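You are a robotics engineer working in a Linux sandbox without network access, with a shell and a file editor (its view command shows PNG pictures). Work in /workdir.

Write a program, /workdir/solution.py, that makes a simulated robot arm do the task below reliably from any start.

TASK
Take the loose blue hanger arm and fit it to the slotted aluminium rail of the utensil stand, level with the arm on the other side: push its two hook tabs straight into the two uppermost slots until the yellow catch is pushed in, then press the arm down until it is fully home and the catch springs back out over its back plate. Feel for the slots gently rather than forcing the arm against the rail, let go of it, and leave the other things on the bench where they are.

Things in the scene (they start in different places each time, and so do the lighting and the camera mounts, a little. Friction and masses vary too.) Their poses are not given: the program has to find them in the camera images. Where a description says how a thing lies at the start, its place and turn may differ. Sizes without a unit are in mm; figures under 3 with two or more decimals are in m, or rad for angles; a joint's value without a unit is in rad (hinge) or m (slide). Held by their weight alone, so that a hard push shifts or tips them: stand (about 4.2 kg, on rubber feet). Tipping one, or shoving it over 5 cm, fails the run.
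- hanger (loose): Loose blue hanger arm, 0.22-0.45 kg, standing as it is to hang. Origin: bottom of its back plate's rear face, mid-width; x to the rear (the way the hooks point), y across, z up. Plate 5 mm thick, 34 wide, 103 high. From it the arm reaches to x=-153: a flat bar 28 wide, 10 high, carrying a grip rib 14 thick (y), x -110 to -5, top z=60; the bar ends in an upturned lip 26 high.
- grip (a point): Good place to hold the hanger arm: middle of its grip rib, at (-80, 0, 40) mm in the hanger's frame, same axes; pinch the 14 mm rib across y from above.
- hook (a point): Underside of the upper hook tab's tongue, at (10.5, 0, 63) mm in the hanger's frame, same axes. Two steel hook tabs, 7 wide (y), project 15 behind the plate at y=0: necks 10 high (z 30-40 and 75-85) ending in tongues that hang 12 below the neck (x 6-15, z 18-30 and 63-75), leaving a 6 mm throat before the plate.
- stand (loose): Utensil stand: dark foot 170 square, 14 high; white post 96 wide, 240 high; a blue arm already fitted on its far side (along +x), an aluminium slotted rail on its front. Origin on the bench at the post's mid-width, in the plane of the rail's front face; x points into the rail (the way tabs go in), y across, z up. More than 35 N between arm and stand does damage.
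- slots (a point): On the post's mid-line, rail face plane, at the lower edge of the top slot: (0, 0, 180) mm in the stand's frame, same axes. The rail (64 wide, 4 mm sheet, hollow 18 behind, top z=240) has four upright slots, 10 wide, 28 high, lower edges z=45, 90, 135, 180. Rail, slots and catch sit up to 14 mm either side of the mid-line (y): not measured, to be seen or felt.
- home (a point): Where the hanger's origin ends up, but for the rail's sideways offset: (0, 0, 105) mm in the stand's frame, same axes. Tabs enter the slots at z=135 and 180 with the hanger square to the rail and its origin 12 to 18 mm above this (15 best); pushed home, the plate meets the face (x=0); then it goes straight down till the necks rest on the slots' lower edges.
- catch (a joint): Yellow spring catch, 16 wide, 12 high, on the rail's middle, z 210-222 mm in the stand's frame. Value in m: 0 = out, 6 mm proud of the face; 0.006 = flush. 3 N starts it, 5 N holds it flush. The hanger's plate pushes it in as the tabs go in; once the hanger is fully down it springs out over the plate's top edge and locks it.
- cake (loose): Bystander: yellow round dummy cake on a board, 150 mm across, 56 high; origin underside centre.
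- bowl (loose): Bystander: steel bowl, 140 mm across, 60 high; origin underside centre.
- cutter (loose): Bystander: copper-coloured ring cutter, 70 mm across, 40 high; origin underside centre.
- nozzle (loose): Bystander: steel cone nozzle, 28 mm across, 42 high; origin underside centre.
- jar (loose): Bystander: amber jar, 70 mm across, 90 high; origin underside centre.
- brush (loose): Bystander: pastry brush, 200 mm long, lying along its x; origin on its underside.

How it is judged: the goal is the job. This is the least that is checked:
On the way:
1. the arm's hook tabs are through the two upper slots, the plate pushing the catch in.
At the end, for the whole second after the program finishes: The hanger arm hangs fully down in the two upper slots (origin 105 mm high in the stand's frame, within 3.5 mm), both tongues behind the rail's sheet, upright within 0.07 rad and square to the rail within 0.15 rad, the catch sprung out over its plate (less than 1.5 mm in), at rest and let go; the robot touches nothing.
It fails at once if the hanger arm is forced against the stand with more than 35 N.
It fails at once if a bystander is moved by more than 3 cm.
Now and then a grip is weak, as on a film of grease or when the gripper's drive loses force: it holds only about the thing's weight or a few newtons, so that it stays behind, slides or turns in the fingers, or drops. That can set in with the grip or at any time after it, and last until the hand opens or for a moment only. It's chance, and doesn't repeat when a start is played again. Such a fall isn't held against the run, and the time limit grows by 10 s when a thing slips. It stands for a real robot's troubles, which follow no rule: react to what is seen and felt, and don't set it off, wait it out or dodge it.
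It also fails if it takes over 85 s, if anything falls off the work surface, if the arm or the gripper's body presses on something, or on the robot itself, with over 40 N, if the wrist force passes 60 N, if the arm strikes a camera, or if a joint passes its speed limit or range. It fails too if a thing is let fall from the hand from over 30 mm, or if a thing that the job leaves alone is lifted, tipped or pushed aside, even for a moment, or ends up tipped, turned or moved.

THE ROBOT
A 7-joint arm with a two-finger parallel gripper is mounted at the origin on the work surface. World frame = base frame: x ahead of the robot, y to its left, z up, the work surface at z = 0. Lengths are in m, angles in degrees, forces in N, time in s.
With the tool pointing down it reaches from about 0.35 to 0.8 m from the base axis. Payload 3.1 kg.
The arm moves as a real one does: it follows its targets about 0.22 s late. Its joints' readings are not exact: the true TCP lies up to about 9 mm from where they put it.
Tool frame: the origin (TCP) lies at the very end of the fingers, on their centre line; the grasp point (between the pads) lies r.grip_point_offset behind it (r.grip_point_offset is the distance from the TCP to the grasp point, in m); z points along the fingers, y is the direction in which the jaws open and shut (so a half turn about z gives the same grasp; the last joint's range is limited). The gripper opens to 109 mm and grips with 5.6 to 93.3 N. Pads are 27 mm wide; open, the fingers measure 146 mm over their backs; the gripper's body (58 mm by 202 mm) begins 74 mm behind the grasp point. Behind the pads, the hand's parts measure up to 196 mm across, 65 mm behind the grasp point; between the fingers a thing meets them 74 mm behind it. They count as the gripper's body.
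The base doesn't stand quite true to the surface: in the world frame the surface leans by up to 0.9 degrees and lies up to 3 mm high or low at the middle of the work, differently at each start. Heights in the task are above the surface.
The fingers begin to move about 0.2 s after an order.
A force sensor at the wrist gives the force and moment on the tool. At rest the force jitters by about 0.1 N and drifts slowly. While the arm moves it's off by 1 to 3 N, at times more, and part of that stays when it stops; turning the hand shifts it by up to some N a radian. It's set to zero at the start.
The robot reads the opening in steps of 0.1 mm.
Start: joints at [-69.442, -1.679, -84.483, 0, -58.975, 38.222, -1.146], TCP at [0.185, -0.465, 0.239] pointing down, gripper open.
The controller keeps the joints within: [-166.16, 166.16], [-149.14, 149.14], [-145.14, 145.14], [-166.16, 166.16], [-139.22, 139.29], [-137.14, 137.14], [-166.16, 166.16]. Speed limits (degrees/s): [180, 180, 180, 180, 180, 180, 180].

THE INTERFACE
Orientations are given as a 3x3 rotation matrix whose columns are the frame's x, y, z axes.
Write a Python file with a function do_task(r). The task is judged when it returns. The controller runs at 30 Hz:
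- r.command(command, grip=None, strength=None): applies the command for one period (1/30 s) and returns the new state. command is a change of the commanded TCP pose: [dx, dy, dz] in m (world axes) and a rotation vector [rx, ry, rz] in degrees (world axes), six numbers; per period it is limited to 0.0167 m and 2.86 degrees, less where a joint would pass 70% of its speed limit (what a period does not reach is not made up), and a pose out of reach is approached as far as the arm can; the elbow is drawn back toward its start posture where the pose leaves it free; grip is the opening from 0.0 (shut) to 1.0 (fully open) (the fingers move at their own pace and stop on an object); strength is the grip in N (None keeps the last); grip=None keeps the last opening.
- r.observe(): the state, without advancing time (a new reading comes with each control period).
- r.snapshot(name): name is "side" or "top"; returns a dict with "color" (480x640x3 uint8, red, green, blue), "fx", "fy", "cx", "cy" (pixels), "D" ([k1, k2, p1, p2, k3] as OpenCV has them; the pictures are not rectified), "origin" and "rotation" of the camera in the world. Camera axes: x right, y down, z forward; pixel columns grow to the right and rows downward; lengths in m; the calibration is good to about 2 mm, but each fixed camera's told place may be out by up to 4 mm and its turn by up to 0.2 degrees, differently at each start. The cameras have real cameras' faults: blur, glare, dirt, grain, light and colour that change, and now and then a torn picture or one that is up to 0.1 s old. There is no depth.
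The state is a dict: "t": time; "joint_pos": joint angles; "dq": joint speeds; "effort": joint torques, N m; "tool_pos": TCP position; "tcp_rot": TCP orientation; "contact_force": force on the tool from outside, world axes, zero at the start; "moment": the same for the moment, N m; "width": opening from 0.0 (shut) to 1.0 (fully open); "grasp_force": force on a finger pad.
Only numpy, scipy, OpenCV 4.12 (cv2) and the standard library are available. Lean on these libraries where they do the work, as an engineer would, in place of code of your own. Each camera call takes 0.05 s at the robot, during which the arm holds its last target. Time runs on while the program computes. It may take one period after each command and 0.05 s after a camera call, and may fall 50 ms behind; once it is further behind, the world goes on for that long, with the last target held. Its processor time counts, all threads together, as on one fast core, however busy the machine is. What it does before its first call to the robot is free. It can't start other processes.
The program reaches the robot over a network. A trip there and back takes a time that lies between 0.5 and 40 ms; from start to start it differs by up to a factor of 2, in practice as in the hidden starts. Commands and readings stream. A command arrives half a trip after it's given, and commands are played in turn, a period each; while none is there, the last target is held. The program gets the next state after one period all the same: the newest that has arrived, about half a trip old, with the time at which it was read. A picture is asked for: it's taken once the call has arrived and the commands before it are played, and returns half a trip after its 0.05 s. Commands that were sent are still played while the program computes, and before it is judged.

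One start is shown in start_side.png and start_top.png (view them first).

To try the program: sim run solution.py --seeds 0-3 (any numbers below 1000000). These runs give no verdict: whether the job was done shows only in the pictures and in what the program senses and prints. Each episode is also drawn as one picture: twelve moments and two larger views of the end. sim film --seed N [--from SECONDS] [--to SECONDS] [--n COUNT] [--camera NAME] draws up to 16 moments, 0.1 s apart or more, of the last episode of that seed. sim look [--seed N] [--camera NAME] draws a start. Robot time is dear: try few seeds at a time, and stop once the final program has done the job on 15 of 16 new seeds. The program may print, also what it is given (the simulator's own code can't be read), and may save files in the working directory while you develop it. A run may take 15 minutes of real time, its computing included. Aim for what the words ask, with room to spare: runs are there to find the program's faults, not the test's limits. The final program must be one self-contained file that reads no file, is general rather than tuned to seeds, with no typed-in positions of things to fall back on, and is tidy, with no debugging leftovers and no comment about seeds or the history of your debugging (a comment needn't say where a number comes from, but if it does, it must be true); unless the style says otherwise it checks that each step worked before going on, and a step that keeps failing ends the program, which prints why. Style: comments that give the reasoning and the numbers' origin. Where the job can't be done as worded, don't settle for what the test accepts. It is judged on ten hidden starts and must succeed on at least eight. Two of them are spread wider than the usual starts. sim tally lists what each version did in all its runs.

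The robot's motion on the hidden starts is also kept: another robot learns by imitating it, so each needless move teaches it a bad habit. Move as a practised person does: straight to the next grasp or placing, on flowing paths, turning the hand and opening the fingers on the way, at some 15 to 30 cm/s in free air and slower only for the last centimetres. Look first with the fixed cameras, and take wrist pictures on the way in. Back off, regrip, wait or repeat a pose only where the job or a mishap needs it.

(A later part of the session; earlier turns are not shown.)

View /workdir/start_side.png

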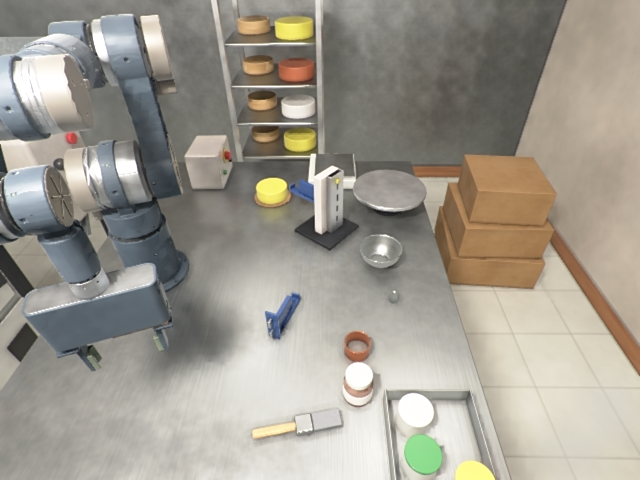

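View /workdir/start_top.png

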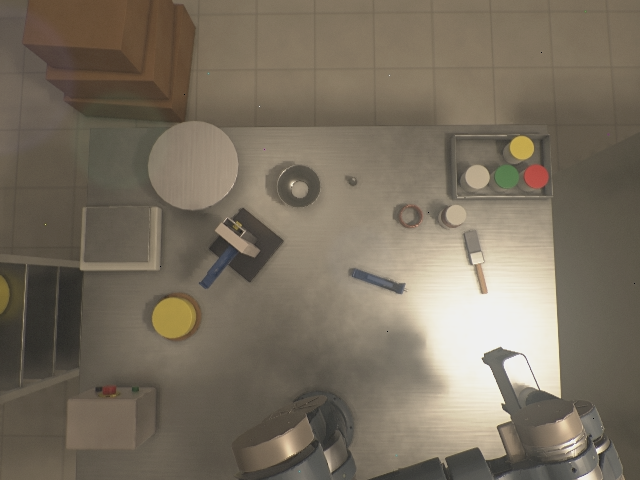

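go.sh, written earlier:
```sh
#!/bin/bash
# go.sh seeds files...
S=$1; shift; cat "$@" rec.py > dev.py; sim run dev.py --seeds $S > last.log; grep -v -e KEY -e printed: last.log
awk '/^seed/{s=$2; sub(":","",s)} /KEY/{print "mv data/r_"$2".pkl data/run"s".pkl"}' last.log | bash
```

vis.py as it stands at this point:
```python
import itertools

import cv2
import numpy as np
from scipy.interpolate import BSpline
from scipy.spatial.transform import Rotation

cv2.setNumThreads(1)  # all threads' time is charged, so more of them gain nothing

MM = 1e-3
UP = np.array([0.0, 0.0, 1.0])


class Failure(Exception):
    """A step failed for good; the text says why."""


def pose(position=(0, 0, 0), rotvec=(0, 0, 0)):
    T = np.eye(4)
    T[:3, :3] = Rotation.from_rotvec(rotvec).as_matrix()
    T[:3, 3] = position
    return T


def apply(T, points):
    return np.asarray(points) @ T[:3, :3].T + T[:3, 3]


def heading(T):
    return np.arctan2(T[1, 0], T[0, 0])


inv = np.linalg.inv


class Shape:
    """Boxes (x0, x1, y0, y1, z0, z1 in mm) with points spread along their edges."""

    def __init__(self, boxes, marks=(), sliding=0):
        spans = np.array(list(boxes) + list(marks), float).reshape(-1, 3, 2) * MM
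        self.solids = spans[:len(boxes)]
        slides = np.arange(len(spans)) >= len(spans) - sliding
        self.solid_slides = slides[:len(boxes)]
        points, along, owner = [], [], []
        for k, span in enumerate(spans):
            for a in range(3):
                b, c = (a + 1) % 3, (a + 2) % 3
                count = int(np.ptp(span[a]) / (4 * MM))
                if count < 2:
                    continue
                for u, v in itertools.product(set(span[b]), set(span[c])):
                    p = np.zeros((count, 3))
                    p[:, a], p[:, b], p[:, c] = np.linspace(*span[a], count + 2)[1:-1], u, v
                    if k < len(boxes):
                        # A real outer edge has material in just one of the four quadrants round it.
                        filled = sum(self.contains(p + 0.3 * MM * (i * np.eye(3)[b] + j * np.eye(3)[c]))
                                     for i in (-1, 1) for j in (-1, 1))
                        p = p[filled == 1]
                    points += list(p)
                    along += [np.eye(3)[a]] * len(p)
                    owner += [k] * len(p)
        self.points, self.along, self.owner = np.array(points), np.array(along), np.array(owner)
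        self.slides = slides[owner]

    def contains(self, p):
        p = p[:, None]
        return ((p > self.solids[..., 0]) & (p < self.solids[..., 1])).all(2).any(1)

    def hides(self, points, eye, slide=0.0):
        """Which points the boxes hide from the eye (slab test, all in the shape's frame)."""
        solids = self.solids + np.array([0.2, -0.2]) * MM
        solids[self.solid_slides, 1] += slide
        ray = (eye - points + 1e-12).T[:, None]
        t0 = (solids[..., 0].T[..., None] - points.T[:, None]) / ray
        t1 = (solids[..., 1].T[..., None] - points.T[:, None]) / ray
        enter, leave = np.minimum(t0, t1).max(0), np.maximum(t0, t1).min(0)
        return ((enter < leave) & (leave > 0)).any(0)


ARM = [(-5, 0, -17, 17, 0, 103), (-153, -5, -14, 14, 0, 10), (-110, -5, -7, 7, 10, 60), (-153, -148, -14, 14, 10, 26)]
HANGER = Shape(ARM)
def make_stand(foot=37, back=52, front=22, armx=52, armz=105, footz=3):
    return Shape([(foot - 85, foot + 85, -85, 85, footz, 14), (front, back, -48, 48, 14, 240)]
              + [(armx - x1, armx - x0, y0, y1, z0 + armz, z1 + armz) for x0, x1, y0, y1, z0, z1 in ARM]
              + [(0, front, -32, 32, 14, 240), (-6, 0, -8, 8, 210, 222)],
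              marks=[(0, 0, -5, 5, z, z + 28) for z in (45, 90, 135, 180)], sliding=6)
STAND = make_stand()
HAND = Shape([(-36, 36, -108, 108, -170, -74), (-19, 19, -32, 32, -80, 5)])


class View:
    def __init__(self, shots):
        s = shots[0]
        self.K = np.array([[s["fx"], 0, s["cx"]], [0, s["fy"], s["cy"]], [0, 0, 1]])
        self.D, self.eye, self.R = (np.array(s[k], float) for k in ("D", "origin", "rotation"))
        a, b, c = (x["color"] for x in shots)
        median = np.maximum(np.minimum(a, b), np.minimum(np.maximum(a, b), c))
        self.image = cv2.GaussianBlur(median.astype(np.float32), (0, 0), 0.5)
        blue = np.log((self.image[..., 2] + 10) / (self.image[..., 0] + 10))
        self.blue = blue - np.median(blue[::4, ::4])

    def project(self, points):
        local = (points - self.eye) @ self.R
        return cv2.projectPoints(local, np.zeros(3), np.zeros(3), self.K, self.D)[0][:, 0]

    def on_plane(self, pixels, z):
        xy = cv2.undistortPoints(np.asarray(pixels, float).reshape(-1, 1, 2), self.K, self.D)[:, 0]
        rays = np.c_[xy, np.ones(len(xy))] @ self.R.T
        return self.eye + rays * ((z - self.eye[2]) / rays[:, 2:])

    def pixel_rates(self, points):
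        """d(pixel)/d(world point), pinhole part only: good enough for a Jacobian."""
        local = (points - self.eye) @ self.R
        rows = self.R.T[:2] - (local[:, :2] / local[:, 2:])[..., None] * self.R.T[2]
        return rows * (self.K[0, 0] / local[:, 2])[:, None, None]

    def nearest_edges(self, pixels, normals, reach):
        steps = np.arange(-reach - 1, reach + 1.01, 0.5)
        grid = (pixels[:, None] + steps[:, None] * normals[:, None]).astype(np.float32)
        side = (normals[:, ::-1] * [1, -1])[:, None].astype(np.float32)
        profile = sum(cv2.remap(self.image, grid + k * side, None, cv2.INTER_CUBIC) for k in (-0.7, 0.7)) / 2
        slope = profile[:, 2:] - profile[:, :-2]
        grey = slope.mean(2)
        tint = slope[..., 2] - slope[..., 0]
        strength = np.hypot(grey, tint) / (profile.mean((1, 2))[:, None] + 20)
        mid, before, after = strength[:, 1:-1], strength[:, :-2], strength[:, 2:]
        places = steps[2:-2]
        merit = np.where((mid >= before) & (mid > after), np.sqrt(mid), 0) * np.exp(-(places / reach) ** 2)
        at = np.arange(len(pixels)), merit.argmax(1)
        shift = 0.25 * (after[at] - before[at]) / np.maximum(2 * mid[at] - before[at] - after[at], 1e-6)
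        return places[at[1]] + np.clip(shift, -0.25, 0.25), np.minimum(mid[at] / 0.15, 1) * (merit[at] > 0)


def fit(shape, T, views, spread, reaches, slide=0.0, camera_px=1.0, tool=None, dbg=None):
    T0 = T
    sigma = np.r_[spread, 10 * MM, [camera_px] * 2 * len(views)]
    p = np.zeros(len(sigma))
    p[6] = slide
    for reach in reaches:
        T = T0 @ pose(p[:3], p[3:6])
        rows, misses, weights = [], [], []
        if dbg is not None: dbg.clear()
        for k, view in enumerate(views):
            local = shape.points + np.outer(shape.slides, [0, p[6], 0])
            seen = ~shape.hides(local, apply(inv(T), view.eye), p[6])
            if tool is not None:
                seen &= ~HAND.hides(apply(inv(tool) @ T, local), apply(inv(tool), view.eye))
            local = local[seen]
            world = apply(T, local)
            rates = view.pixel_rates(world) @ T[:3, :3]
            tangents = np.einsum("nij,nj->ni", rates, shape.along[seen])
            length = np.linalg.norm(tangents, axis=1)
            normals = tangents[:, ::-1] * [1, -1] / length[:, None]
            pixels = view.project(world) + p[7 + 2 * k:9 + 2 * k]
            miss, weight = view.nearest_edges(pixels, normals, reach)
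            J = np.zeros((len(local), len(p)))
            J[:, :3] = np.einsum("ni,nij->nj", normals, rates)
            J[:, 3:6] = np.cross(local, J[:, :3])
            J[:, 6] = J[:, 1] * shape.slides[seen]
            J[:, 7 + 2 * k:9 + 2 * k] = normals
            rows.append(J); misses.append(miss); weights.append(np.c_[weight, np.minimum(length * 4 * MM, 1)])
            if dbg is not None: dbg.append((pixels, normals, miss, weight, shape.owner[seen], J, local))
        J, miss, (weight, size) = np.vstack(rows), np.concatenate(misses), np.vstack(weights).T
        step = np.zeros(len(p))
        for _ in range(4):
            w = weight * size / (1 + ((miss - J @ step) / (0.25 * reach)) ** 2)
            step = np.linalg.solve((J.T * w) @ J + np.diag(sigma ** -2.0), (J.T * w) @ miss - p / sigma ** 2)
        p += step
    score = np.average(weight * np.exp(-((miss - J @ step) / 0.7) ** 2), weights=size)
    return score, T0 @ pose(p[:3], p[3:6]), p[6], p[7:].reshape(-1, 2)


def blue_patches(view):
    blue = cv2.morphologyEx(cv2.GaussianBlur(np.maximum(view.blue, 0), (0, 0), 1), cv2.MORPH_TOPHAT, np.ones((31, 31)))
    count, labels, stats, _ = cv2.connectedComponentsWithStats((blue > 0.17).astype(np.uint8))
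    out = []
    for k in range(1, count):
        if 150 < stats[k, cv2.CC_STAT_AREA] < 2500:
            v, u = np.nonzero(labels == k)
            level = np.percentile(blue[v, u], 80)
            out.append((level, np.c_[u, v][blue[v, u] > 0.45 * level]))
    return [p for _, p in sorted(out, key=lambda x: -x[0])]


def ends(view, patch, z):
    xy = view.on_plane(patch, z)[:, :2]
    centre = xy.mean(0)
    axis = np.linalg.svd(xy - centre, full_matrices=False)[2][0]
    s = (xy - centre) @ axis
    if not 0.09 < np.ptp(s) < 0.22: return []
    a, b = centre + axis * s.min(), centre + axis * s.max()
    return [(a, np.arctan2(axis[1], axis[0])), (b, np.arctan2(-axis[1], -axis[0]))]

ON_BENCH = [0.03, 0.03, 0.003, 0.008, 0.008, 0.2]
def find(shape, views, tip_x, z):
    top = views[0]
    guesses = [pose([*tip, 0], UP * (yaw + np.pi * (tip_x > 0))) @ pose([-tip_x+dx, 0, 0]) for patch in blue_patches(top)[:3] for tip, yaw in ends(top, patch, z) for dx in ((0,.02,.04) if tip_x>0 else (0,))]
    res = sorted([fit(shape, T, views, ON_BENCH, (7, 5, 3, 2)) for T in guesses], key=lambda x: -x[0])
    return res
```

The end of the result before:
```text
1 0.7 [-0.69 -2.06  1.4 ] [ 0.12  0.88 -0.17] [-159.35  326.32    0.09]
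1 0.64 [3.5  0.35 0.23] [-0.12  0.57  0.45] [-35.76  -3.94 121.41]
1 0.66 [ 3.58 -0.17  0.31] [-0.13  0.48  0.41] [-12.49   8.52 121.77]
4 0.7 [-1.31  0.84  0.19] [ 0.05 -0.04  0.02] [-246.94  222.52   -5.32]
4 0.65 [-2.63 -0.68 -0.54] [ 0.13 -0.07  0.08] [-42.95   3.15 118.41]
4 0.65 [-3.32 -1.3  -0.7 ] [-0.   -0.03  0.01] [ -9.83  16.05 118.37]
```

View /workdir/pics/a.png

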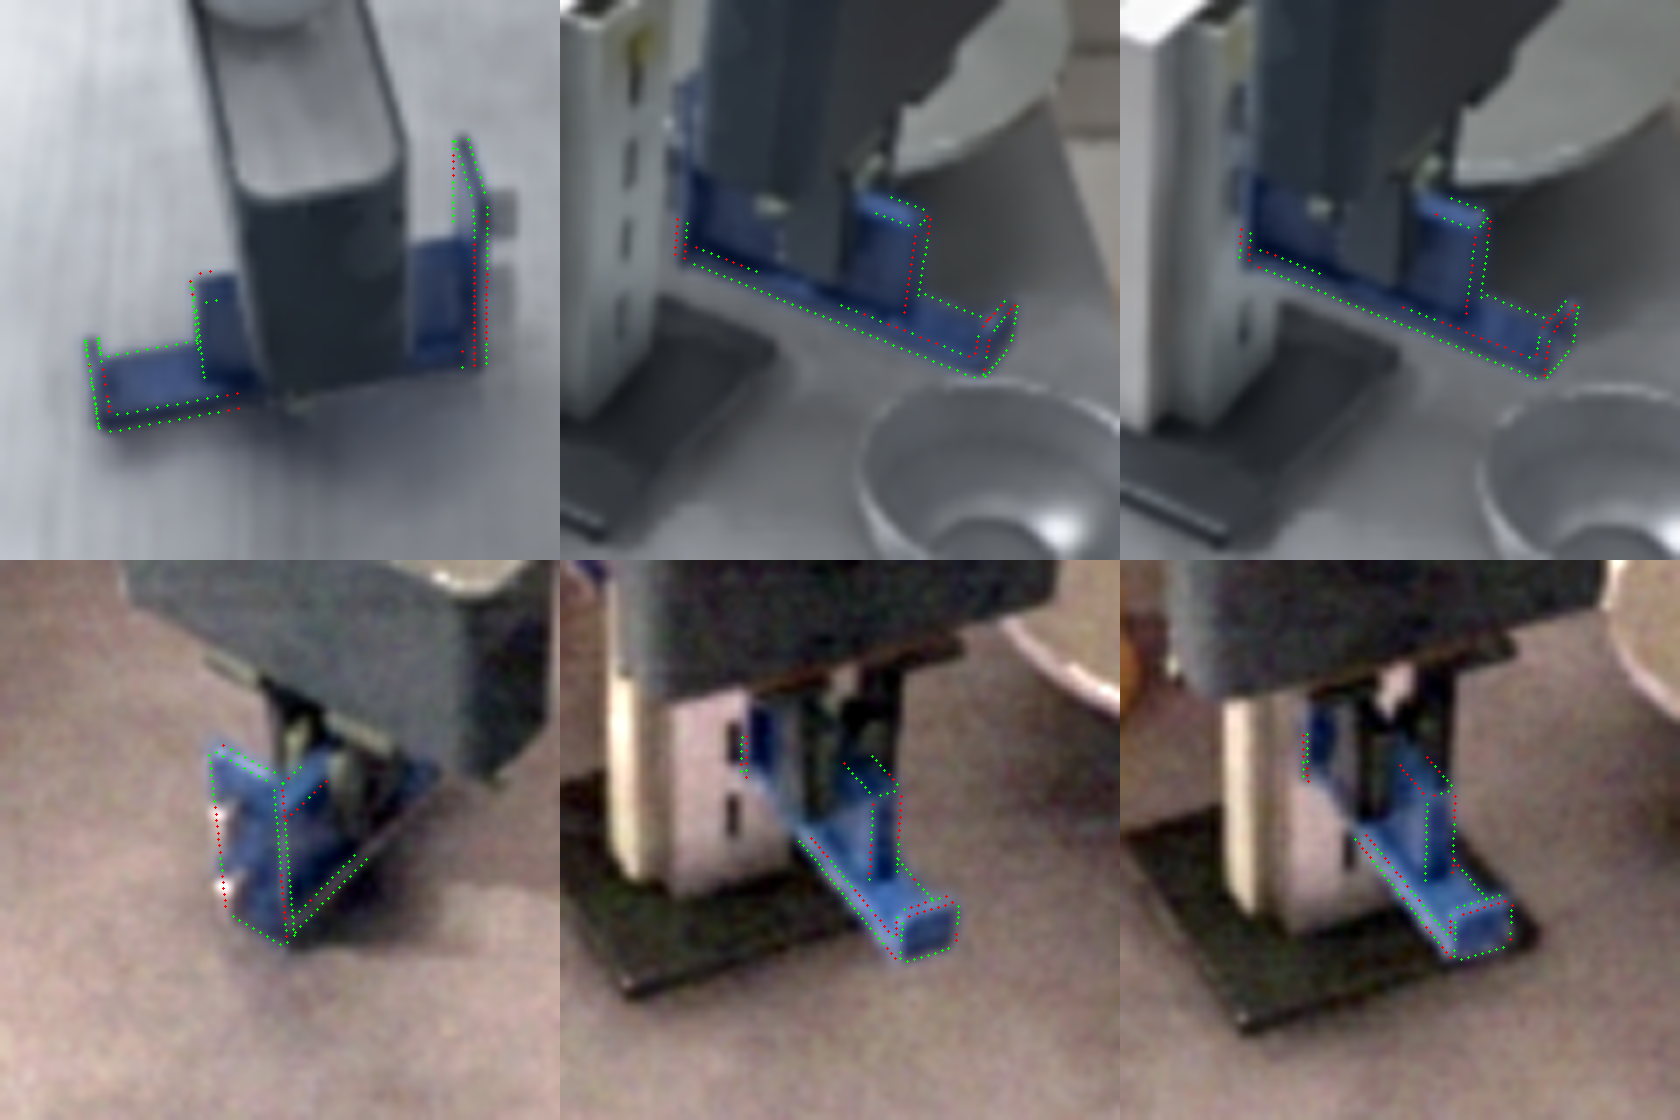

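```bash
cd /workdir; cat > solution.py <<'E'
"""Hang the loose blue arm in the two top slots of the utensil stand's rail.

Box models of the hanger and the stand are fitted to the edges in both cameras.
The hanger is carried to the rail and located again in the hand, in the same
camera that saw the slots, so that the errors of camera and robot cancel. The
last millimetres are done by feel. Lengths are in m and angles in rad, unless
marked otherwise; a pose is a 4x4 matrix.
"""
import itertools
from collections import deque, namedtuple

import cv2
import numpy as np
from numpy.linalg import inv, norm
from scipy.interpolate import BSpline, make_interp_spline
from scipy.ndimage import uniform_filter1d
from scipy.spatial.transform import Rotation

cv2.setNumThreads(1)  # every thread's time is charged, so more of them gain nothing

MM = 1e-3
PERIOD = 1 / 30
X, Y, Z = np.eye(3)

# From the task's figures. Places are those of the hanger's origin in the rail's frame.
FULL_OPENING = 109 * MM
RIB = 14 * MM
TABS_ON_FACE = -15 * MM
ENTRY_HEIGHT = 120 * MM
HOME_HEIGHT = 105 * MM

# The hanger's boxes balance at x = -57 mm. Held near there it hardly wants to turn,
# and the hand (29 mm half thickness) is still 36 mm from the rail at the end.
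GRIP = np.array([-65, 0, 38]) * MM
OPENING = 52 * MM    # 19 mm either side of the rib, for 9 mm of robot and 6 mm of camera error
STRENGTH = 80        # N; pressing down on the hooks twists the rib between the pads
STAND_OFF = -32 * MM  # tabs 17 mm short of the rail, for the same errors
WRIST_RANGE = np.radians(160)  # the last joint stops at 166 degrees

TRAVEL_SPEED = 0.27
TURN_SPEED = np.radians(80)  # the controller allows 86 degrees/s
# The arm gives about 3 N per mm and answers late, so 10 mm/s costs some 5 N on contact.
FEEL_SPEED = 10 * MM
SLIDE_SPEED = 6 * MM  # half a second to cross the 3 mm of play between tab and slot
YIELD = 0.8 * MM      # m/s per N of force error; stable with that stiffness and a 0.22 s lag

# Forces in N. The catch needs 5; about 15 at slot height would tip the stand
# (41 N of weight, some 75 mm from its rear feet, pushed 200 mm up).
TOUCH = 1.5
SEARCH_PUSH = 4.5
HOME_PUSH = 8.0
SEAT_PRESS = 9.0


class Mishap(Exception):
    """A step went wrong in a way that another try may mend."""


class Failure(Exception):
    """There is no safe way to go on."""


# ---------------------------------------------------------------- geometry

def pose(position=(0, 0, 0), rotvec=(0, 0, 0)):
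    T = np.eye(4)
    T[:3, :3] = Rotation.from_rotvec(rotvec).as_matrix()
    T[:3, 3] = position
    return T


def apply(T, points):
    return np.asarray(points) @ T[:3, :3].T + T[:3, 3]


def heading(T):
    return np.arctan2(T[1, 0], T[0, 0])


def turn(T):
    return Rotation.from_matrix(T[:3, :3]).as_rotvec()


def wrap(angle):
    return (angle + np.pi) % (2 * np.pi) - np.pi


class Shape:
    """Boxes (x0, x1, y0, y1, z0, z1 in mm), with points spread along their edges.

    `marks` are flat outlines on a face. The last `sliding` entries of boxes and
    marks together can shift along y, as the rail does on its post.
    """
    SPACING = 4 * MM

    def __init__(self, boxes, marks=(), sliding=0):
        spans = np.array([*boxes, *marks], float).reshape(-1, 3, 2) * MM
        slides = np.arange(len(spans)) >= len(spans) - sliding
        self.boxes, self.box_slides = spans[:len(boxes)], slides[:len(boxes)]
        samples = []
        for (k, span), a in itertools.product(enumerate(spans), range(3)):
            b, c = (a + 1) % 3, (a + 2) % 3
            count = int(np.ptp(span[a]) / self.SPACING)
            if count < 2:
                continue
            for u, v in itertools.product(np.unique(span[b]), np.unique(span[c])):
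                p = np.zeros((count, 3))
                p[:, a], p[:, b], p[:, c] = np.linspace(*span[a], count + 2)[1:-1], u, v
                if k < len(boxes):
                    # An outer edge has material in just one of the four quadrants round it.
                    nudges = [0.3 * MM * np.roll([0, i, j], a) for i in (-1, 1) for j in (-1, 1)]
                    p = p[sum(self.distance(p + nudge) == 0 for nudge in nudges) == 1]
                samples += [(point, np.eye(3)[a], slides[k]) for point in p]
        self.points, self.along, self.slides = map(np.array, zip(*samples))

    def distance(self, points):
        p = points[:, None]
        return norm(p - np.clip(p, self.boxes[..., 0], self.boxes[..., 1]), axis=2).min(1)

    def hides(self, points, eye, slide=0.0):
        """Which points the boxes hide from the eye (slab test, in the shape's frame)."""
        boxes = self.boxes + np.array([0.2, -0.2]) * MM  # shrunk, or an edge would hide itself
        boxes[self.box_slides, 1] += slide
        rays = (eye - points + 1e-12).T[:, None]
        near, far = ((boxes[..., side].T[..., None] - points.T[:, None]) / rays for side in (0, 1))
        enter, leave = np.minimum(near, far).max(0), np.maximum(near, far).min(0)
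        return ((enter < leave) & (leave > 0)).any(0)


# Plate, bar, rib and lip. The steel tabs are left out: they hardly show against the bench.
BLUE_ARM = [(-5, 0, -17, 17, 0, 103), (-153, -5, -14, 14, 0, 10),
            (-110, -5, -7, 7, 10, 60), (-153, -148, -14, 14, 10, 26)]
HANGER = Shape(BLUE_ARM)
# Foot, post, fitted arm, rail, catch and slots. The post's depth (x 22 to 52), the
# foot's place under it and the 3 mm gap below the foot were measured in pictures.
STAND = Shape([(-48, 122, -85, 85, 3, 14), (22, 52, -48, 48, 14, 240),
               *[(52 - x1, 52 - x0, y0, y1, z0 + 105, z1 + 105) for x0, x1, y0, y1, z0, z1 in BLUE_ARM],
               (0, 22, -32, 32, 14, 240), (-6, 0, -8, 8, 210, 222)],
              marks=[(0, 0, -5, 5, z, z + 28) for z in (45, 90, 135, 180)], sliding=6)
# The gripper's body and its nearly shut fingers in the tool frame, some 6 mm oversize.
HAND = Shape([(-36, 36, -108, 108, -170, -74), (-19, 19, -32, 32, -74, 5)])


# ---------------------------------------------------------------- seeing

class View:
    """What one camera sees now. `shift` is a known correction of its calibration, in pixels."""

    def __init__(self, r, name, shift=(0, 0)):
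        shots = [r.snapshot(name) for _ in range(3)]
        s = shots[0]
        self.K = np.array([[s["fx"], 0, s["cx"] + shift[0]], [0, s["fy"], s["cy"] + shift[1]], [0, 0, 1]])
        self.D, self.eye, self.R = (np.array(s[key], float) for key in ("D", "origin", "rotation"))
        a, b, c = (shot["color"] for shot in shots)
        median = np.clip(c, np.minimum(a, b), np.maximum(a, b))  # outvotes a torn picture
        self.image = cv2.GaussianBlur(median.astype(np.float32), (0, 0), 0.5)
        # Blue over red ignores brightness; the mostly grey scene gives the light's own tint.
        blue = np.log((self.image[..., 2] + 10) / (self.image[..., 0] + 10))
        self.blue = cv2.GaussianBlur(np.maximum(blue - np.median(blue[::4, ::4]), 0), (0, 0), 1)

    def project(self, points):
        local = (points - self.eye) @ self.R
        return cv2.projectPoints(local, np.zeros(3), np.zeros(3), self.K, self.D)[0][:, 0]

    def pixel_rates(self, points):
        """d(pixel)/d(point), without the lens distortion: near enough for a Jacobian."""
        local = (points - self.eye) @ self.R
        rows = self.R.T[:2] - (local[:, :2] / local[:, 2:])[..., None] * self.R.T[2]
        return rows * (self.K[0, 0] / local[:, 2])[:, None, None]

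    def blue_bars(self, height):
        """Both ends of the bluest arm-sized patches, as bench poses with x along the patch."""
        blue = cv2.morphologyEx(self.blue, cv2.MORPH_TOPHAT, np.ones((31, 31)))
        count, labels, stats, _ = cv2.connectedComponentsWithStats((blue > 0.17).astype(np.uint8))
        ends = []
        for k in range(1, count):
            if not 150 < stats[k, cv2.CC_STAT_AREA] < 2500:  # an upright arm covers about 500 pixels
                continue
            v, u = np.nonzero(labels == k)
            level = np.percentile(blue[v, u], 80)
            pixels = np.c_[u, v][blue[v, u] > 0.45 * level].astype(float)
            flat = cv2.undistortPoints(pixels[:, None], self.K, self.D)[:, 0]
            rays = np.c_[flat, np.ones(len(flat))] @ self.R.T
            xy = (self.eye + rays * (height - self.eye[2]) / rays[:, 2:])[:, :2]
            centre = xy.mean(0)
            axis = np.linalg.svd(xy - centre, full_matrices=False)[2][0]
            if 0.08 < np.ptp(xy @ axis) < 0.22:
                for d in (axis, -axis):
                    end = centre + d * ((xy - centre) @ d).min()
                    ends.append((level, pose([*end, 0], Z * np.arctan2(d[1], d[0]))))
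        return [end for _, end in sorted(ends, key=lambda e: -e[0])[:6]]

    def nearest_edges(self, pixels, normals, reach):
        """How far along each normal the likeliest edge lies (pixels), and how clear it is (0 to 1)."""
        steps = np.arange(-reach - 1, reach + 1.01, 0.5)
        grid = pixels[:, None] + steps[:, None] * normals[:, None]
        beside = (normals[:, ::-1] * [0.7, -0.7])[:, None]
        profile = sum(cv2.remap(self.image, g.astype(np.float32), None, cv2.INTER_CUBIC)
                      for g in (grid - beside, grid + beside)) / 2
        slope = profile[:, 2:] - profile[:, :-2]
        contrast = np.hypot(slope.mean(2), slope[..., 2] - slope[..., 0]) / (profile.mean((1, 2))[:, None] + 20)
        before, mid, after, places = contrast[:, :-2], contrast[:, 1:-1], contrast[:, 2:], steps[2:-2]
        merit = np.sqrt(mid) * (mid >= before) * (mid > after) * np.exp(-(places / reach) ** 2)
        at = np.arange(len(pixels)), merit.argmax(1)
        vertex = 0.25 * (after[at] - before[at]) / np.maximum(2 * mid[at] - before[at] - after[at], 1e-6)
        return places[at[1]] + np.clip(vertex, -0.25, 0.25), np.minimum(mid[at] / 0.15, 1) * (merit[at] > 0)

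    def blueness(self, pixels):
        blue = cv2.remap(self.blue, pixels[None].astype(np.float32), None, cv2.INTER_LINEAR)[0]
        return np.minimum(blue / 0.15, 1)


Fit = namedtuple("Fit", "score pose slide shifts")
WIDE, NARROW = (7, 5, 3, 2), (4, 3, 2, 2, 1.5)  # edge search ranges in pixels, round by round
GOOD_FIT = 0.42  # true fits score about 0.6 to 0.7, fits to the wrong thing about 0.2


def fit(shape, guess, views, spread, reaches, slide=0.0, camera_error=1.0, tool=None):
    """Move a shape from `guess` until its edges lie on the pictures' edges.

    Robust Gauss-Newton over the pose, the rail's slide and an image shift for each camera.
    `spread` (three lengths, three angles, in the shape's frame) and `camera_error` (pixels)
    say how far these are expected to be out. Edges behind the hand at `tool` are skipped.
    The score is the share of the edges that found a match.
    """
    sigma = np.r_[spread, 10 * MM, [camera_error] * 2 * len(views)]
    p = np.zeros(len(sigma))
    p[6] = slide
    for reach in reaches:
        T = guess @ pose(p[:3], p[3:6])
        local = shape.points + np.outer(shape.slides, Y * p[6])
        world = apply(T, local)
        rows = []
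        for k, view in enumerate(views):
            seen = ~shape.hides(local, apply(inv(T), view.eye), p[6])
            if tool is not None:
                seen &= ~HAND.hides(apply(inv(tool), world), apply(inv(tool), view.eye))
            if seen.sum() < 20:
                return Fit(0.0, guess, slide, np.zeros((len(views), 2)))
            shift = slice(7 + 2 * k, 9 + 2 * k)
            pixels = view.project(world[seen]) + p[shift]
            rates = view.pixel_rates(world[seen]) @ T[:3, :3]
            tangents = np.einsum("nij,nj->ni", rates, shape.along[seen])
            scale = norm(tangents, axis=1)
            normals = tangents[:, ::-1] * [1, -1] / scale[:, None]
            miss, clear = view.nearest_edges(pixels, normals, reach)
            if shape is HANGER:
                clear *= view.blueness(pixels + miss[:, None] * normals)
            J = np.zeros((len(pixels), len(p)))
            J[:, :3] = np.einsum("ni,nij->nj", normals, rates)
            J[:, 3:6] = np.cross(local[seen], J[:, :3])
            J[:, 6] = J[:, 1] * shape.slides[seen]
            J[:, shift] = normals
            # On an edge seen end-on, the points that crowd into one pixel count as one.
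            rows.append((J, miss, clear, np.minimum(scale * shape.SPACING, 1)))
        J, miss, clear, share = map(np.concatenate, zip(*rows))
        step = np.zeros(len(p))
        for _ in range(4):
            weighted = J.T * clear * share / (1 + ((miss - J @ step) / (0.25 * reach)) ** 2)
            step = np.linalg.solve(weighted @ J + np.diag(sigma ** -2), weighted @ miss - p / sigma ** 2)
        p += step
    score = np.average(clear * np.exp(-((miss - J @ step) / 0.7) ** 2), weights=share)
    return Fit(score, guess @ pose(p[:3], p[3:6]), p[6], p[7:].reshape(-1, 2))


def best(fits):
    return max(fits, key=lambda f: f.score, default=Fit(0.0, np.eye(4), 0.0, None))


class Scene:
    """Where the stand is, and ways to find the hanger relative to it."""
    CAMERAS = ("top", "side")

    def __init__(self, r):
        self.r = r
        self.shifts = np.zeros((2, 2))
        for _ in range(3):
            views = self.look()
            stand = self.find_stand(views)
            if stand.score > GOOD_FIT:
                break
        else:
            raise Failure("the stand cannot be made out in the pictures")
        self.stand = stand.pose
        self.rail = stand.pose @ pose(Y * stand.slide)
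        # The stand is the common landmark that brings the two cameras into agreement.
        self.shifts = stand.shifts
        for view, shift in zip(views, self.shifts):
            view.K[:2, 2] += shift
        self.first_views = views

    def look(self, names=CAMERAS):
        return [View(self.r, name, self.shifts[self.CAMERAS.index(name)]) for name in names]

    @staticmethod
    def find_stand(views):
        """Start from the fitted arm, whose tip is 205 mm from the origin; glare can bleach its end."""
        spread = [0.03, 0.03, 3 * MM, 0.008, 0.008, 0.2]  # the bench: 3 mm and 0.9 degrees at most
        rough = best(fit(STAND, end @ pose(X * length * MM, Z * np.pi), views, spread, WIDE)
                     for end in views[0].blue_bars(125 * MM) for length in (205, 185, 165))
        level = pose(rough.pose[:3, 3] * [1, 1, 0], Z * heading(rough.pose))
        # The rail's parallel edges are easily mistaken for each other, so try it across its range.
        return best(fit(STAND, level, views, spread, NARROW, slide * MM) for slide in (-10, 0, 10))

    def on_bench(self, T):
        """The pose T brought onto the bench, whose height and lean the stand shows."""
        local = inv(self.stand) @ T
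        return self.stand @ pose(local[:3, 3] * [1, 1, 0], Z * heading(local))

    def find_standing(self, views):
        spread = [0.03, 0.03, 2 * MM, 0.003, 0.003, 0.2]
        rough = best(fit(HANGER, self.on_bench(end @ pose(X * 153 * MM)), views, spread, WIDE, camera_error=0.3)
                     for end in views[0].blue_bars(25 * MM))
        return fit(HANGER, self.on_bench(rough.pose), views, spread, NARROW, camera_error=0.3)

    def find_near(self, expected, tool):
        """The hanger in or under the hand. The arm hides it from the top camera."""
        views = self.look(["side"])
        spread = [5 * MM, 4 * MM, 2.5 * MM, 0.005, 0.01, 0.005]
        return fit(HANGER, expected, views, spread, (5, *NARROW), camera_error=0.01, tool=tool)


# ---------------------------------------------------------------- moving

DOWN = pose(rotvec=X * np.pi)


class Arm:
    """Turns poses and paths into the controller's small steps."""

    def __init__(self, r):
        self.r = r
        self.state = r.command(np.zeros(6))
        self.forces = deque([self.state["contact_force"]], maxlen=8)
        self.target = self.tool
        self.holding = False
        # With the tool down: its heading = its bearing from the base - last joint + this constant.
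        self.wrist_zero = (heading(self.tool) - self.bearing(self.tool)
                           + np.radians(self.state["joint_pos"][6]))

    @property
    def tool(self):
        T = pose(self.state["tool_pos"])
        T[:3, :3] = self.state["tcp_rot"]
        return T

    @property
    def opening(self):
        return self.state["width"] * FULL_OPENING

    def force(self, readings=2):
        return np.mean(list(self.forces)[-readings:], axis=0)

    @staticmethod
    def bearing(T):
        return np.arctan2(T[1, 3], T[0, 3])

    def wrist(self, T):
        """The last joint's angle for tool pose T."""
        return wrap(self.bearing(T) + self.wrist_zero - heading(T))

    def step(self, T, opening=None, strength=None):
        change = np.r_[T[:3, 3] - self.target[:3, 3], np.degrees(turn(T @ inv(self.target)))]
        grip = None if opening is None else opening / FULL_OPENING
        self.state = self.r.command(change, grip=grip, strength=strength)
        self.forces.append(self.state["contact_force"])
        self.target = T
        if self.holding and self.opening < RIB - 3 * MM:
            self.holding = False
            raise Mishap("the hanger slipped out of the fingers")

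    def hold(self, seconds, **fingers):
        for _ in range(round(seconds / PERIOD)):
            self.step(self.target, **fingers)

    def rebase(self):
        """Commands are relative: at rest in free air, count them from where the tool really is."""
        self.hold(PERIOD)
        self.target = self.tool

    def plan(self, waypoints, speed=TRAVEL_SPEED, ramp=0.5):
        """A pose per period on a spline that rounds the waypoints and ends on the last."""
        controls = []
        for T in (self.target, *waypoints):
            _, pitch, roll = Rotation.from_matrix((T @ DOWN)[:3, :3]).as_euler("ZYX")
            # This heading is unwrapped so that the last joint never turns through its stop.
            controls.append([*T[:3, 3], self.bearing(T) + self.wrist_zero - self.wrist(T), pitch, roll])
        degree = min(len(waypoints), 2)
        knots = np.pad(np.linspace(0, 1, len(controls) - degree + 1), degree, mode="edge")
        curve = BSpline(knots, controls, degree)(np.linspace(0, 1, 200))
        change = np.diff(curve, axis=0)
        pace = np.maximum(norm(change[:, :3], axis=1) / speed, norm(change[:, 3:], axis=1) / TURN_SPEED)
        times = np.r_[0, np.cumsum(pace + 1e-6)]
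        ticks = make_interp_spline(times, curve, k=1)(np.linspace(0, times[-1], int(times[-1] / PERIOD) + 2))
        # A running mean turns the sudden start and stop into even ramps.
        half = round(ramp / PERIOD / 2)
        ticks = uniform_filter1d(np.pad(ticks, ((half, half), (0, 0)), mode="edge"), 2 * half + 1, 0, mode="nearest")
        path = np.tile(np.eye(4), (len(ticks), 1, 1))
        path[:, :3, 3] = ticks[:, :3]
        path[:, :3, :3] = Rotation.from_euler("ZYX", ticks[:, 3:]).as_matrix()
        return path[1:] @ DOWN

    def follow(self, path, limit=15, **fingers):
        """Play a path. Stop and return False if the force changes by over `limit` N."""
        start = self.force(8)
        for T in path:
            self.step(T, **fingers)
            if norm(self.force() - start) > limit:
                for back in self.plan([self.tool], ramp=0.05):  # the target has run on ahead
                    self.step(back)
                return False
        return True

    def move(self, waypoints, speed=TRAVEL_SPEED, ramp=0.5, **fingers):
        if not self.follow(self.plan(waypoints, speed, ramp), **fingers):
            raise Mishap("something is in the way")

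    def close(self):
        for _ in range(round(1.5 / PERIOD)):
            before = self.opening
            self.step(self.target, opening=0, strength=STRENGTH)
            if self.state["grasp_force"] > 0.8 * STRENGTH and before - self.opening < 0.2 * MM:
                return True
        return False

    def let_go(self):
        self.holding = False
        for _ in range(round(1.5 / PERIOD)):
            self.step(self.target, opening=OPENING, strength=STRENGTH)
            if self.opening > OPENING - 20 * MM:
                return
        raise Failure("the fingers do not open")


# ---------------------------------------------------------------- feeling

class Fitting:
    """Guides the held hanger by feel. Places and forces are in the rail's frame."""

    def __init__(self, arm, scene, held):
        self.arm, self.rail, self.held = arm, scene.rail, held
        self.zero = arm.force(8)
        self.aim = self.place
        sight = self.place - apply(inv(self.rail), scene.first_views[1].eye)
        self.sight = sight / sight[0]

    @property
    def place(self):
        return (inv(self.rail) @ self.arm.tool @ self.held)[:3, 3]

    @property
    def push(self):
        """The force that the hanger puts on the stand."""
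        return (self.zero - self.arm.force()) @ self.rail[:3, :3]

    def tool_for(self, place):
        return self.rail @ pose(place) @ inv(self.held)

    def drive(self, velocity):
        self.aim = self.aim + np.asarray(velocity) * PERIOD
        self.arm.step(self.tool_for(self.aim))

    def lean(self, force):
        """The speed into the rail that brings the push to `force`."""
        return np.clip(YIELD * (force - self.push[0]), -FEEL_SPEED, FEEL_SPEED)

    def give(self, axis):
        """The speed that eases a sideways force; the first 0.7 N may be the sensor's drift."""
        return -YIELD * (self.push[axis] - np.clip(self.push[axis], -0.7, 0.7))

    def line_up(self):
        self.aim = np.array([TABS_ON_FACE - 7 * MM, 0, ENTRY_HEIGHT])
        self.arm.move([self.tool_for(self.aim)], speed=0.04, ramp=0.2)

    def advance(self):
        """Go straight in until something is felt: the rail's face or the catch."""
        while self.push[0] < TOUCH:
            if self.place[0] > 6 * MM:
                raise Mishap("the rail was not felt where it was seen")
            self.drive([FEEL_SPEED, self.give(1), self.give(2)])
        self.aim[0] = min(self.aim[0], self.place[0] + 1 * MM)  # take back the target's lead

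    def find_slots(self):
        """From the first touch, slide lightly over the face until the tabs sink in."""
        touch = self.place
        if touch[0] > TABS_ON_FACE + 3 * MM:
            # This deep it may be the catch, which gives way where the face does not.
            for _ in range(round(1.2 / PERIOD)):
                self.drive([self.lean(HOME_PUSH - 1), self.give(1), self.give(2)])
                if self.place[0] > touch[0] + 2 * MM:
                    return
        # One camera cannot tell distance. The touch does, and so shows how far along
        # the line of sight the hanger was misjudged.
        centre = np.array([0, ENTRY_HEIGHT]) + 0.7 * (touch[0] - TABS_ON_FACE) * self.sight[1:]
        side = 1 if centre[0] > touch[1] else -1
        # Rows 4 mm apart cannot miss the 6 mm of play in height.
        rows = [(0, 0), (3, 0), (-4, 0), (-4, -4), (5, -4), (5, 4), (-8, 4), (-8, 0), (9, 0),
                (9, -7), (-8, -7), (-8, 8), (9, 8)]
        face = deque([self.place[0]], maxlen=round(1 / PERIOD))
        for y, z in rows:
            goal = centre + np.array([side * y, z]) * MM
            while norm(goal - self.aim[1:]) > SLIDE_SPEED * PERIOD:
                way = goal - self.aim[1:]
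                self.drive([self.lean(SEARCH_PUSH), *(way / norm(way) * SLIDE_SPEED)])
                face.append(self.place[0])
                sunk = self.place[0] > np.median(face) + 0.7 * MM
                snagged = norm(self.push[1:]) > SEARCH_PUSH + 1.5  # more than friction can explain
                if (sunk or snagged) and self.sink(np.median(face)):
                    self.advance()
                    return
        raise Mishap("the slots were not found")

    def sink(self, face):
        """Stop sliding, and see whether the tabs really go in here."""
        self.aim[1:] = self.place[1:]
        for _ in range(round(1.2 / PERIOD)):
            self.drive([self.lean(SEARCH_PUSH + 1), self.give(1), self.give(2)])
            if self.place[0] > face + 2 * MM:
                return True
        return False

    def push_home(self):
        """Push the catch in until the plate stops on the rail's face."""
        recent = deque(maxlen=round(0.25 / PERIOD))
        for _ in range(round(7 / PERIOD)):
            self.drive([self.lean(HOME_PUSH + 0.5), self.give(1), self.give(2)])
            recent.append(self.place[0])
            if self.place[0] > 8 * MM:
                raise Mishap("the hanger slides in the fingers")
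            if len(recent) == recent.maxlen and np.ptp(recent) < 0.3 * MM and self.push[0] > HOME_PUSH - 1:
                if self.place[0] > TABS_ON_FACE / 2:
                    return
        raise Mishap("the tabs do not go fully in")

    def press_down(self):
        """Slide down the face until the necks rest in the slots, 12 to 18 mm lower."""
        top, firm = self.place[2], 0
        for _ in range(round(5 / PERIOD)):
            drop, press = top - self.place[2], -self.push[2]
            speed = 2 * FEEL_SPEED if top - self.aim[2] < 11 * MM else FEEL_SPEED
            if press > SEAT_PRESS / 2:
                speed = YIELD * (SEAT_PRESS + 1 - press)
            self.drive([self.lean(HOME_PUSH - 1), self.give(1), -speed])
            firm = firm + 1 if press > SEAT_PRESS - 1 else 0
            if drop > 23 * MM:
                raise Mishap("the hooks found nothing to rest on")
            if firm >= 5 and drop > 10 * MM:
                self.aim = self.place  # unload the arm, or it would spring when the fingers open
                self.drive(np.zeros(3))
                return
        raise Mishap("the hanger does not go fully down")


# ---------------------------------------------------------------- the job

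class Job:
    def __init__(self, r):
        self.arm = Arm(r)
        self.scene = Scene(r)
        self.arm.rebase()
        tcp = pose(GRIP - Z * r.grip_point_offset) @ DOWN
        self.grasps = [tcp, tcp @ pose(rotvec=Z * np.pi)]  # tool poses in the hanger's frame
        self.ready = self.scene.rail @ pose([STAND_OFF, 0, ENTRY_HEIGHT])
        self.held = None  # the hanger's pose in the tool frame

    def clearance(self, path):
        """The least gap between the stand and the hand with its load along a path."""
        points = np.vstack([HAND.points[::4], apply(self.held, HANGER.points[::4]),
                            apply(self.held, [[-TABS_ON_FACE, 0, 63 * MM]])])
        return min(STAND.distance(apply(inv(self.scene.stand) @ T, points)).min() for T in path[::4])

    def pick(self, hanger):
        arm = self.arm

        def turning(grasp):
            angles = np.array([arm.wrist(T) for T in (arm.target, hanger @ grasp, self.ready @ grasp)])
            return np.abs(np.diff(angles)) @ [1, 1.5] + 100 * max(np.abs(angles).max() - WRIST_RANGE, 0)

        grasp = min(self.grasps, key=turning)
        goal = hanger @ grasp
        # The hand has finished turning by the time the fingertips are level with the plate's top.
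        arm.move([pose(Z * 0.17) @ goal, pose(Z * 0.05) @ goal, goal], opening=OPENING)
        if not arm.close() or abs(arm.opening - RIB) > 2 * MM:
            raise Mishap("no firm grip on the rib")
        arm.holding = True
        self.held = inv(grasp)

    def carry(self):
        """Rise clear of the things on the bench (90 mm at most), turn, and come in facing the rail."""
        arm = self.arm
        goal = self.ready @ inv(self.held)
        above = pose(Z * ENTRY_HEIGHT) @ arm.target
        for swing in np.arange(0.02, 0.2, 0.03):  # no wider round the post than it has to be
            path = arm.plan([pose(Z * 0.06) @ arm.target, above, pose(-swing * self.ready[:3, 0]) @ goal, goal])
            if self.clearance(path) > 9 * MM:
                break
        if not arm.follow(path):
            raise Mishap("something is in the way")
        arm.hold(0.35)  # the arm runs late

    def hang(self):
        arm = self.arm
        seen = self.scene.find_near(arm.tool @ self.held, arm.tool)
        arm.hold(0.1)
        arm.rebase()
        if seen.score < GOOD_FIT:
            raise Mishap("the hanger is not seen in the hand")
        self.held = inv(arm.tool) @ seen.pose
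        fitting = Fitting(arm, self.scene, self.held)
        fitting.line_up()
        fitting.advance()
        fitting.find_slots()
        fitting.push_home()
        fitting.press_down()

    def leave(self):
        arm = self.arm
        arm.let_go()
        arm.move([pose(Z * 0.09) @ arm.target])
        arm.hold(0.1)
        seen = self.scene.find_near(self.scene.rail @ pose(Z * HOME_HEIGHT), arm.tool)

    def run(self):
        self.pick(self.scene.find_standing(self.scene.first_views).pose)
        self.carry()
        self.hang()
        self.leave()


def do_task(r):
    try:
        Job(r).run()
    except (Failure, Mishap) as why:
        print(f"Stopped: {why}.")
E
cat > trace.py <<'E'

np.set_printoptions(precision=1,suppress=True,linewidth=170)
def _wrapF(cls,name):
    f=getattr(cls,name)
    def g(s,*a,**k):
        try:
            out=None; out=f(s,*a,**k); return out
        finally:
            print(' ',name,out,'t=%.1f'%s.arm.state['t'],s.place*1e3,s.push)
            NOTES.setdefault('ev',[]).append((name,s.arm.state['t'],s.place)); NOTES.update(rail=s.rail,held=s.held,zero=s.zero,sight=s.sight)
    setattr(cls,name,g)
for _n in('advance','find_slots','sink','push_home','press_down'): _wrapF(Fitting,_n)
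def _wrapS(name):
    f=getattr(Scene,name)
    def g(s,*a,**k):
        o=f(s,*a,**k); L=inv(s.rail)@o.pose
        print(' ',name,'t=%.1f'%s.r.observe()['t'],'%.2f'%o.score,L[:3,3]*1e3,np.degrees(turn(L)), ('stand',s.stand[:3,3]*1e3,round(np.degrees(heading(s.stand)))) if name=='find_standing' else '')
        NOTES.setdefault('fits',[]).append((name,tuple(o),[x for x in a if isinstance(x,np.ndarray)],len(s.r.shots))); NOTES.update(stand=s.stand,shifts=s.shifts,rail=s.rail); return o
    setattr(Scene,name,g)
for _n in dir(Scene):
    if _n.startswith('find_') and _n!='find_stand': _wrapS(_n)
E
./go.sh 0-3 solution.py trace.py
```

```text
seed 0: ran (23.54 s, 0.37 s of it while the program computed)
  peaks (forces smoothed over 0.04 s; joint_speed as a share of its limit): {'wrist_N': 10.08, 'joint_speed': 0.3}
      find_standing t=0.9 0.63 [-187.6   98.8   -0.2] [ -0.   -0.  -61.5] ('stand', array([605.3, 134.4,   1.4]), 118)
      find_near t=6.5 0.60 [-43.1   6.6 129.3] [-0.2 -1.5 -0.4] 
      advance None t=7.7 [-22.7  -0.  120.2] [ 1.9  0.1 -0.1]
      sink True t=14.4 [-20.2   7.  129.3] [ 0.2  2.  -0.1]
      advance None t=15.2 [-14.3   6.9 129. ] [ 2.4  0.1 -1. ]
      find_slots None t=15.2 [-14.3   6.9 129. ] [ 2.4  0.1 -1. ]
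      push_home None t=22.2 [ -8.3   6.2 129.6] [ 8.2 -0.4  0.5]
    Stopped: the tabs do not go fully in.
seed 1: ran (22.27 s, 0.37 s of it while the program computed)
  peaks (forces smoothed over 0.04 s; joint_speed as a share of its limit): {'wrist_N': 9.71, 'joint_speed': 0.35}
      find_standing t=0.8 0.67 [-157.   329.7   -0.7] [   0.   -0. -133.] ('stand', array([676.9, 145.2,  -2.1]), 144)
      find_near t=7.1 0.58 [-38.1  13.8 127.1] [-0.1 -1.2 -0.3] 
      advance None t=8.8 [-16.4  -0.1 119.4] [ 2.  -0.2  0.2]
      sink True t=14.8 [-14.    5.6 125.9] [ 0.7  3.9 -0.5]
      advance None t=15.1 [-13.2   5.5 125.2] [ 1.8  2.9 -4.3]
      find_slots None t=15.1 [-13.2   5.5 125.2] [ 1.8  2.9 -4.3]
      push_home None t=17.8 [ -1.9   4.4 126.2] [ 7.1 -1.   1.2]
      press_down None t=19.4 [ -1.8   3.8 112.4] [  5.1  -1.9 -12.1]
      find_near t=21.0 0.54 [ -0.   -2.1 105.2] [-0.  -0.4 -0. ] 
seed 2: stopped at 95.01 s: out of time (95.01 s, 0.5 s of it while the program computed)
  peaks (forces smoothed over 0.04 s; joint_speed as a share of its limit): {'wrist_N': 9.05, 'joint_speed': 0.33}
      find_standing t=0.9 0.57 [-148.6  258.     0.3] [ 0.   0.  35.4] ('stand', array([635.3, 176.8,  -1.3]), 120)
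      find_near t=6.7 0.49 [-43.3   6.6 126.9] [0.1 1.1 0.1] 
      advance None t=7.8 [-23.6   0.1 120.3] [ 2.  -0.5  0.1]
      sink False t=16.5 [-22.7   7.  129.6] [ 5.1 -0.1  0.5]
      sink False t=18.8 [-22.7   7.  129.3] [ 5.2 -0.   0.4]
      sink False t=21.2 [-22.7   6.9 129.2] [ 5.2 -0.3  0.7]
      sink False t=23.6 [-22.7   7.3 129.4] [ 4.7  0.7 -0. ]
      sink False t=25.8 [-22.7   7.4 129.5] [ 3.4  0.3 -0. ]
      sink False t=27.9 [-22.8   7.  129.3] [ 4.9 -0.1  0.4]
      sink False t=30.1 [-22.8   7.4 129.7] [3.9 0.4 0.2]
      sink False t=32.4 [-22.7   6.8 129.3] [ 4.9 -0.7  0.3]
      sink False t=34.5 [-22.7   6.7 129.3] [ 5.3 -1.   0.4]
      sink False t=36.9 [-22.7   6.7 129.3] [ 5.2 -1.2  0.4]
      sink False t=39.1 [-22.7   6.7 129.3] [ 5.1 -0.9  0.2]
      sink False t=41.4 [-22.7   6.7 129.3] [ 5.1 -1.1  0.2]
      sink False t=43.6 [-22.7   6.7 129.4] [ 5.  -1.2  0.4]
      sink False t=45.9 [-22.7   6.7 129.4] [ 5.2 -1.4  0.4]
      sink False t=48.2 [-22.8   6.7 129.4] [ 5.3 -1.1  0.2]
      sink False t=50.5 [-22.7   6.6 129.3] [ 5.1 -1.3  0.2]
      sink False t=52.7 [-22.7   6.6 129.4] [ 5.1 -1.3  0.2]
      sink False t=55.0 [-22.7   6.6 129.4] [ 5.  -1.5  0.4]
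      sink False t=57.2 [-22.7   6.6 129.4] [ 5.1 -1.4  0.4]
      sink False t=59.5 [-22.7   6.6 129.4] [ 5.2 -1.2  0.4]
      sink False t=61.8 [-22.7   6.7 129.4] [ 5.2 -1.3  0.4]
      sink False t=64.0 [-22.8   6.6 129.4] [ 5.1 -1.3  0.3]
      sink False t=66.3 [-22.7   6.7 129.4] [ 5.1 -1.1  0.6]
      sink False t=68.7 [-22.7   6.6 129.4] [ 5.1 -1.1  0.1]
      sink False t=70.9 [-22.7   6.7 129.4] [ 5.5 -1.3  0. ]
      sink False t=73.2 [-22.7   6.7 129.5] [ 5.3 -1.1  0.4]
      sink False t=75.4 [-22.7   6.7 129.6] [ 5.2 -1.3  0.4]
      sink False t=77.7 [-22.7   6.7 129.6] [ 5.2 -1.1  0.3]
      sink False t=80.0 [-22.7   6.6 129.6] [ 5.2 -1.2  0.5]
      sink False t=82.2 [-22.7   6.7 129.5] [ 5.3 -1.3  0.6]
      sink False t=84.5 [-22.7   6.7 129.5] [ 5.3 -1.3  0.4]
      sink False t=86.8 [-22.7   6.7 129.5] [ 5.3 -1.3  0.5]
      sink False t=89.0 [-22.7   6.7 129.4] [ 5.1 -1.1  0.2]
      sink False t=91.2 [-22.7   6.6 129.5] [ 5.3 -1.2  0.1]
      sink False t=93.5 [-22.7   6.6 129.4] [ 5.1 -1.2  0.4]
      sink None t=95.0 [-22.6   6.4 129.3] [ 6.8 -3.7 -0.8]
      find_slots None t=95.0 [-22.6   6.4 129.3] [ 6.8 -3.7 -0.8]
seed 3: ran (35.02 s, 0.48 s of it while the program computed)
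  peaks (forces smoothed over 0.04 s; joint_speed as a share of its limit): {'wrist_N': 10.9, 'joint_speed': 0.4}
      find_standing t=1.0 0.71 [-142.3  367.7   -0.7] [-0.   0.  58.7] ('stand', array([581.4, 244.1,  -2.8]), 134)
      find_near t=7.0 0.47 [-46.3   7.4 126.1] [0.2 0.8 0.2] 
      advance None t=9.2 [-13.3  -0.7 120. ] [ 2.5 -0.3  0.1]
      sink True t=27.8 [-10.8   1.  126.6] [-0.2 -0.  -0.1]
      advance None t=28.9 [ -3.9   0.5 126.8] [ 2.3 -0.3  0.2]
      find_slots None t=28.9 [ -3.9   0.5 126.8] [ 2.3 -0.3  0.2]
      push_home None t=30.6 [  1.5   0.6 126.8] [ 7.1 -0.5  0.2]
      press_down None t=32.1 [  1.4  -0.3 113.9] [  6.5  -2.3 -13.1]
      find_near t=33.7 0.50 [  0.2  -0.5 104.9] [-0.  -0.3 -0.1] 
seed 0 drawn, picture: /workdir/pics/film_18_0.png
seed 1 drawn, picture: /workdir/pics/film_18_1.png
seed 2 drawn, picture: /workdir/pics/film_18_2.png
seed 3 drawn, picture: /workdir/pics/film_18_3.png
4 run
```

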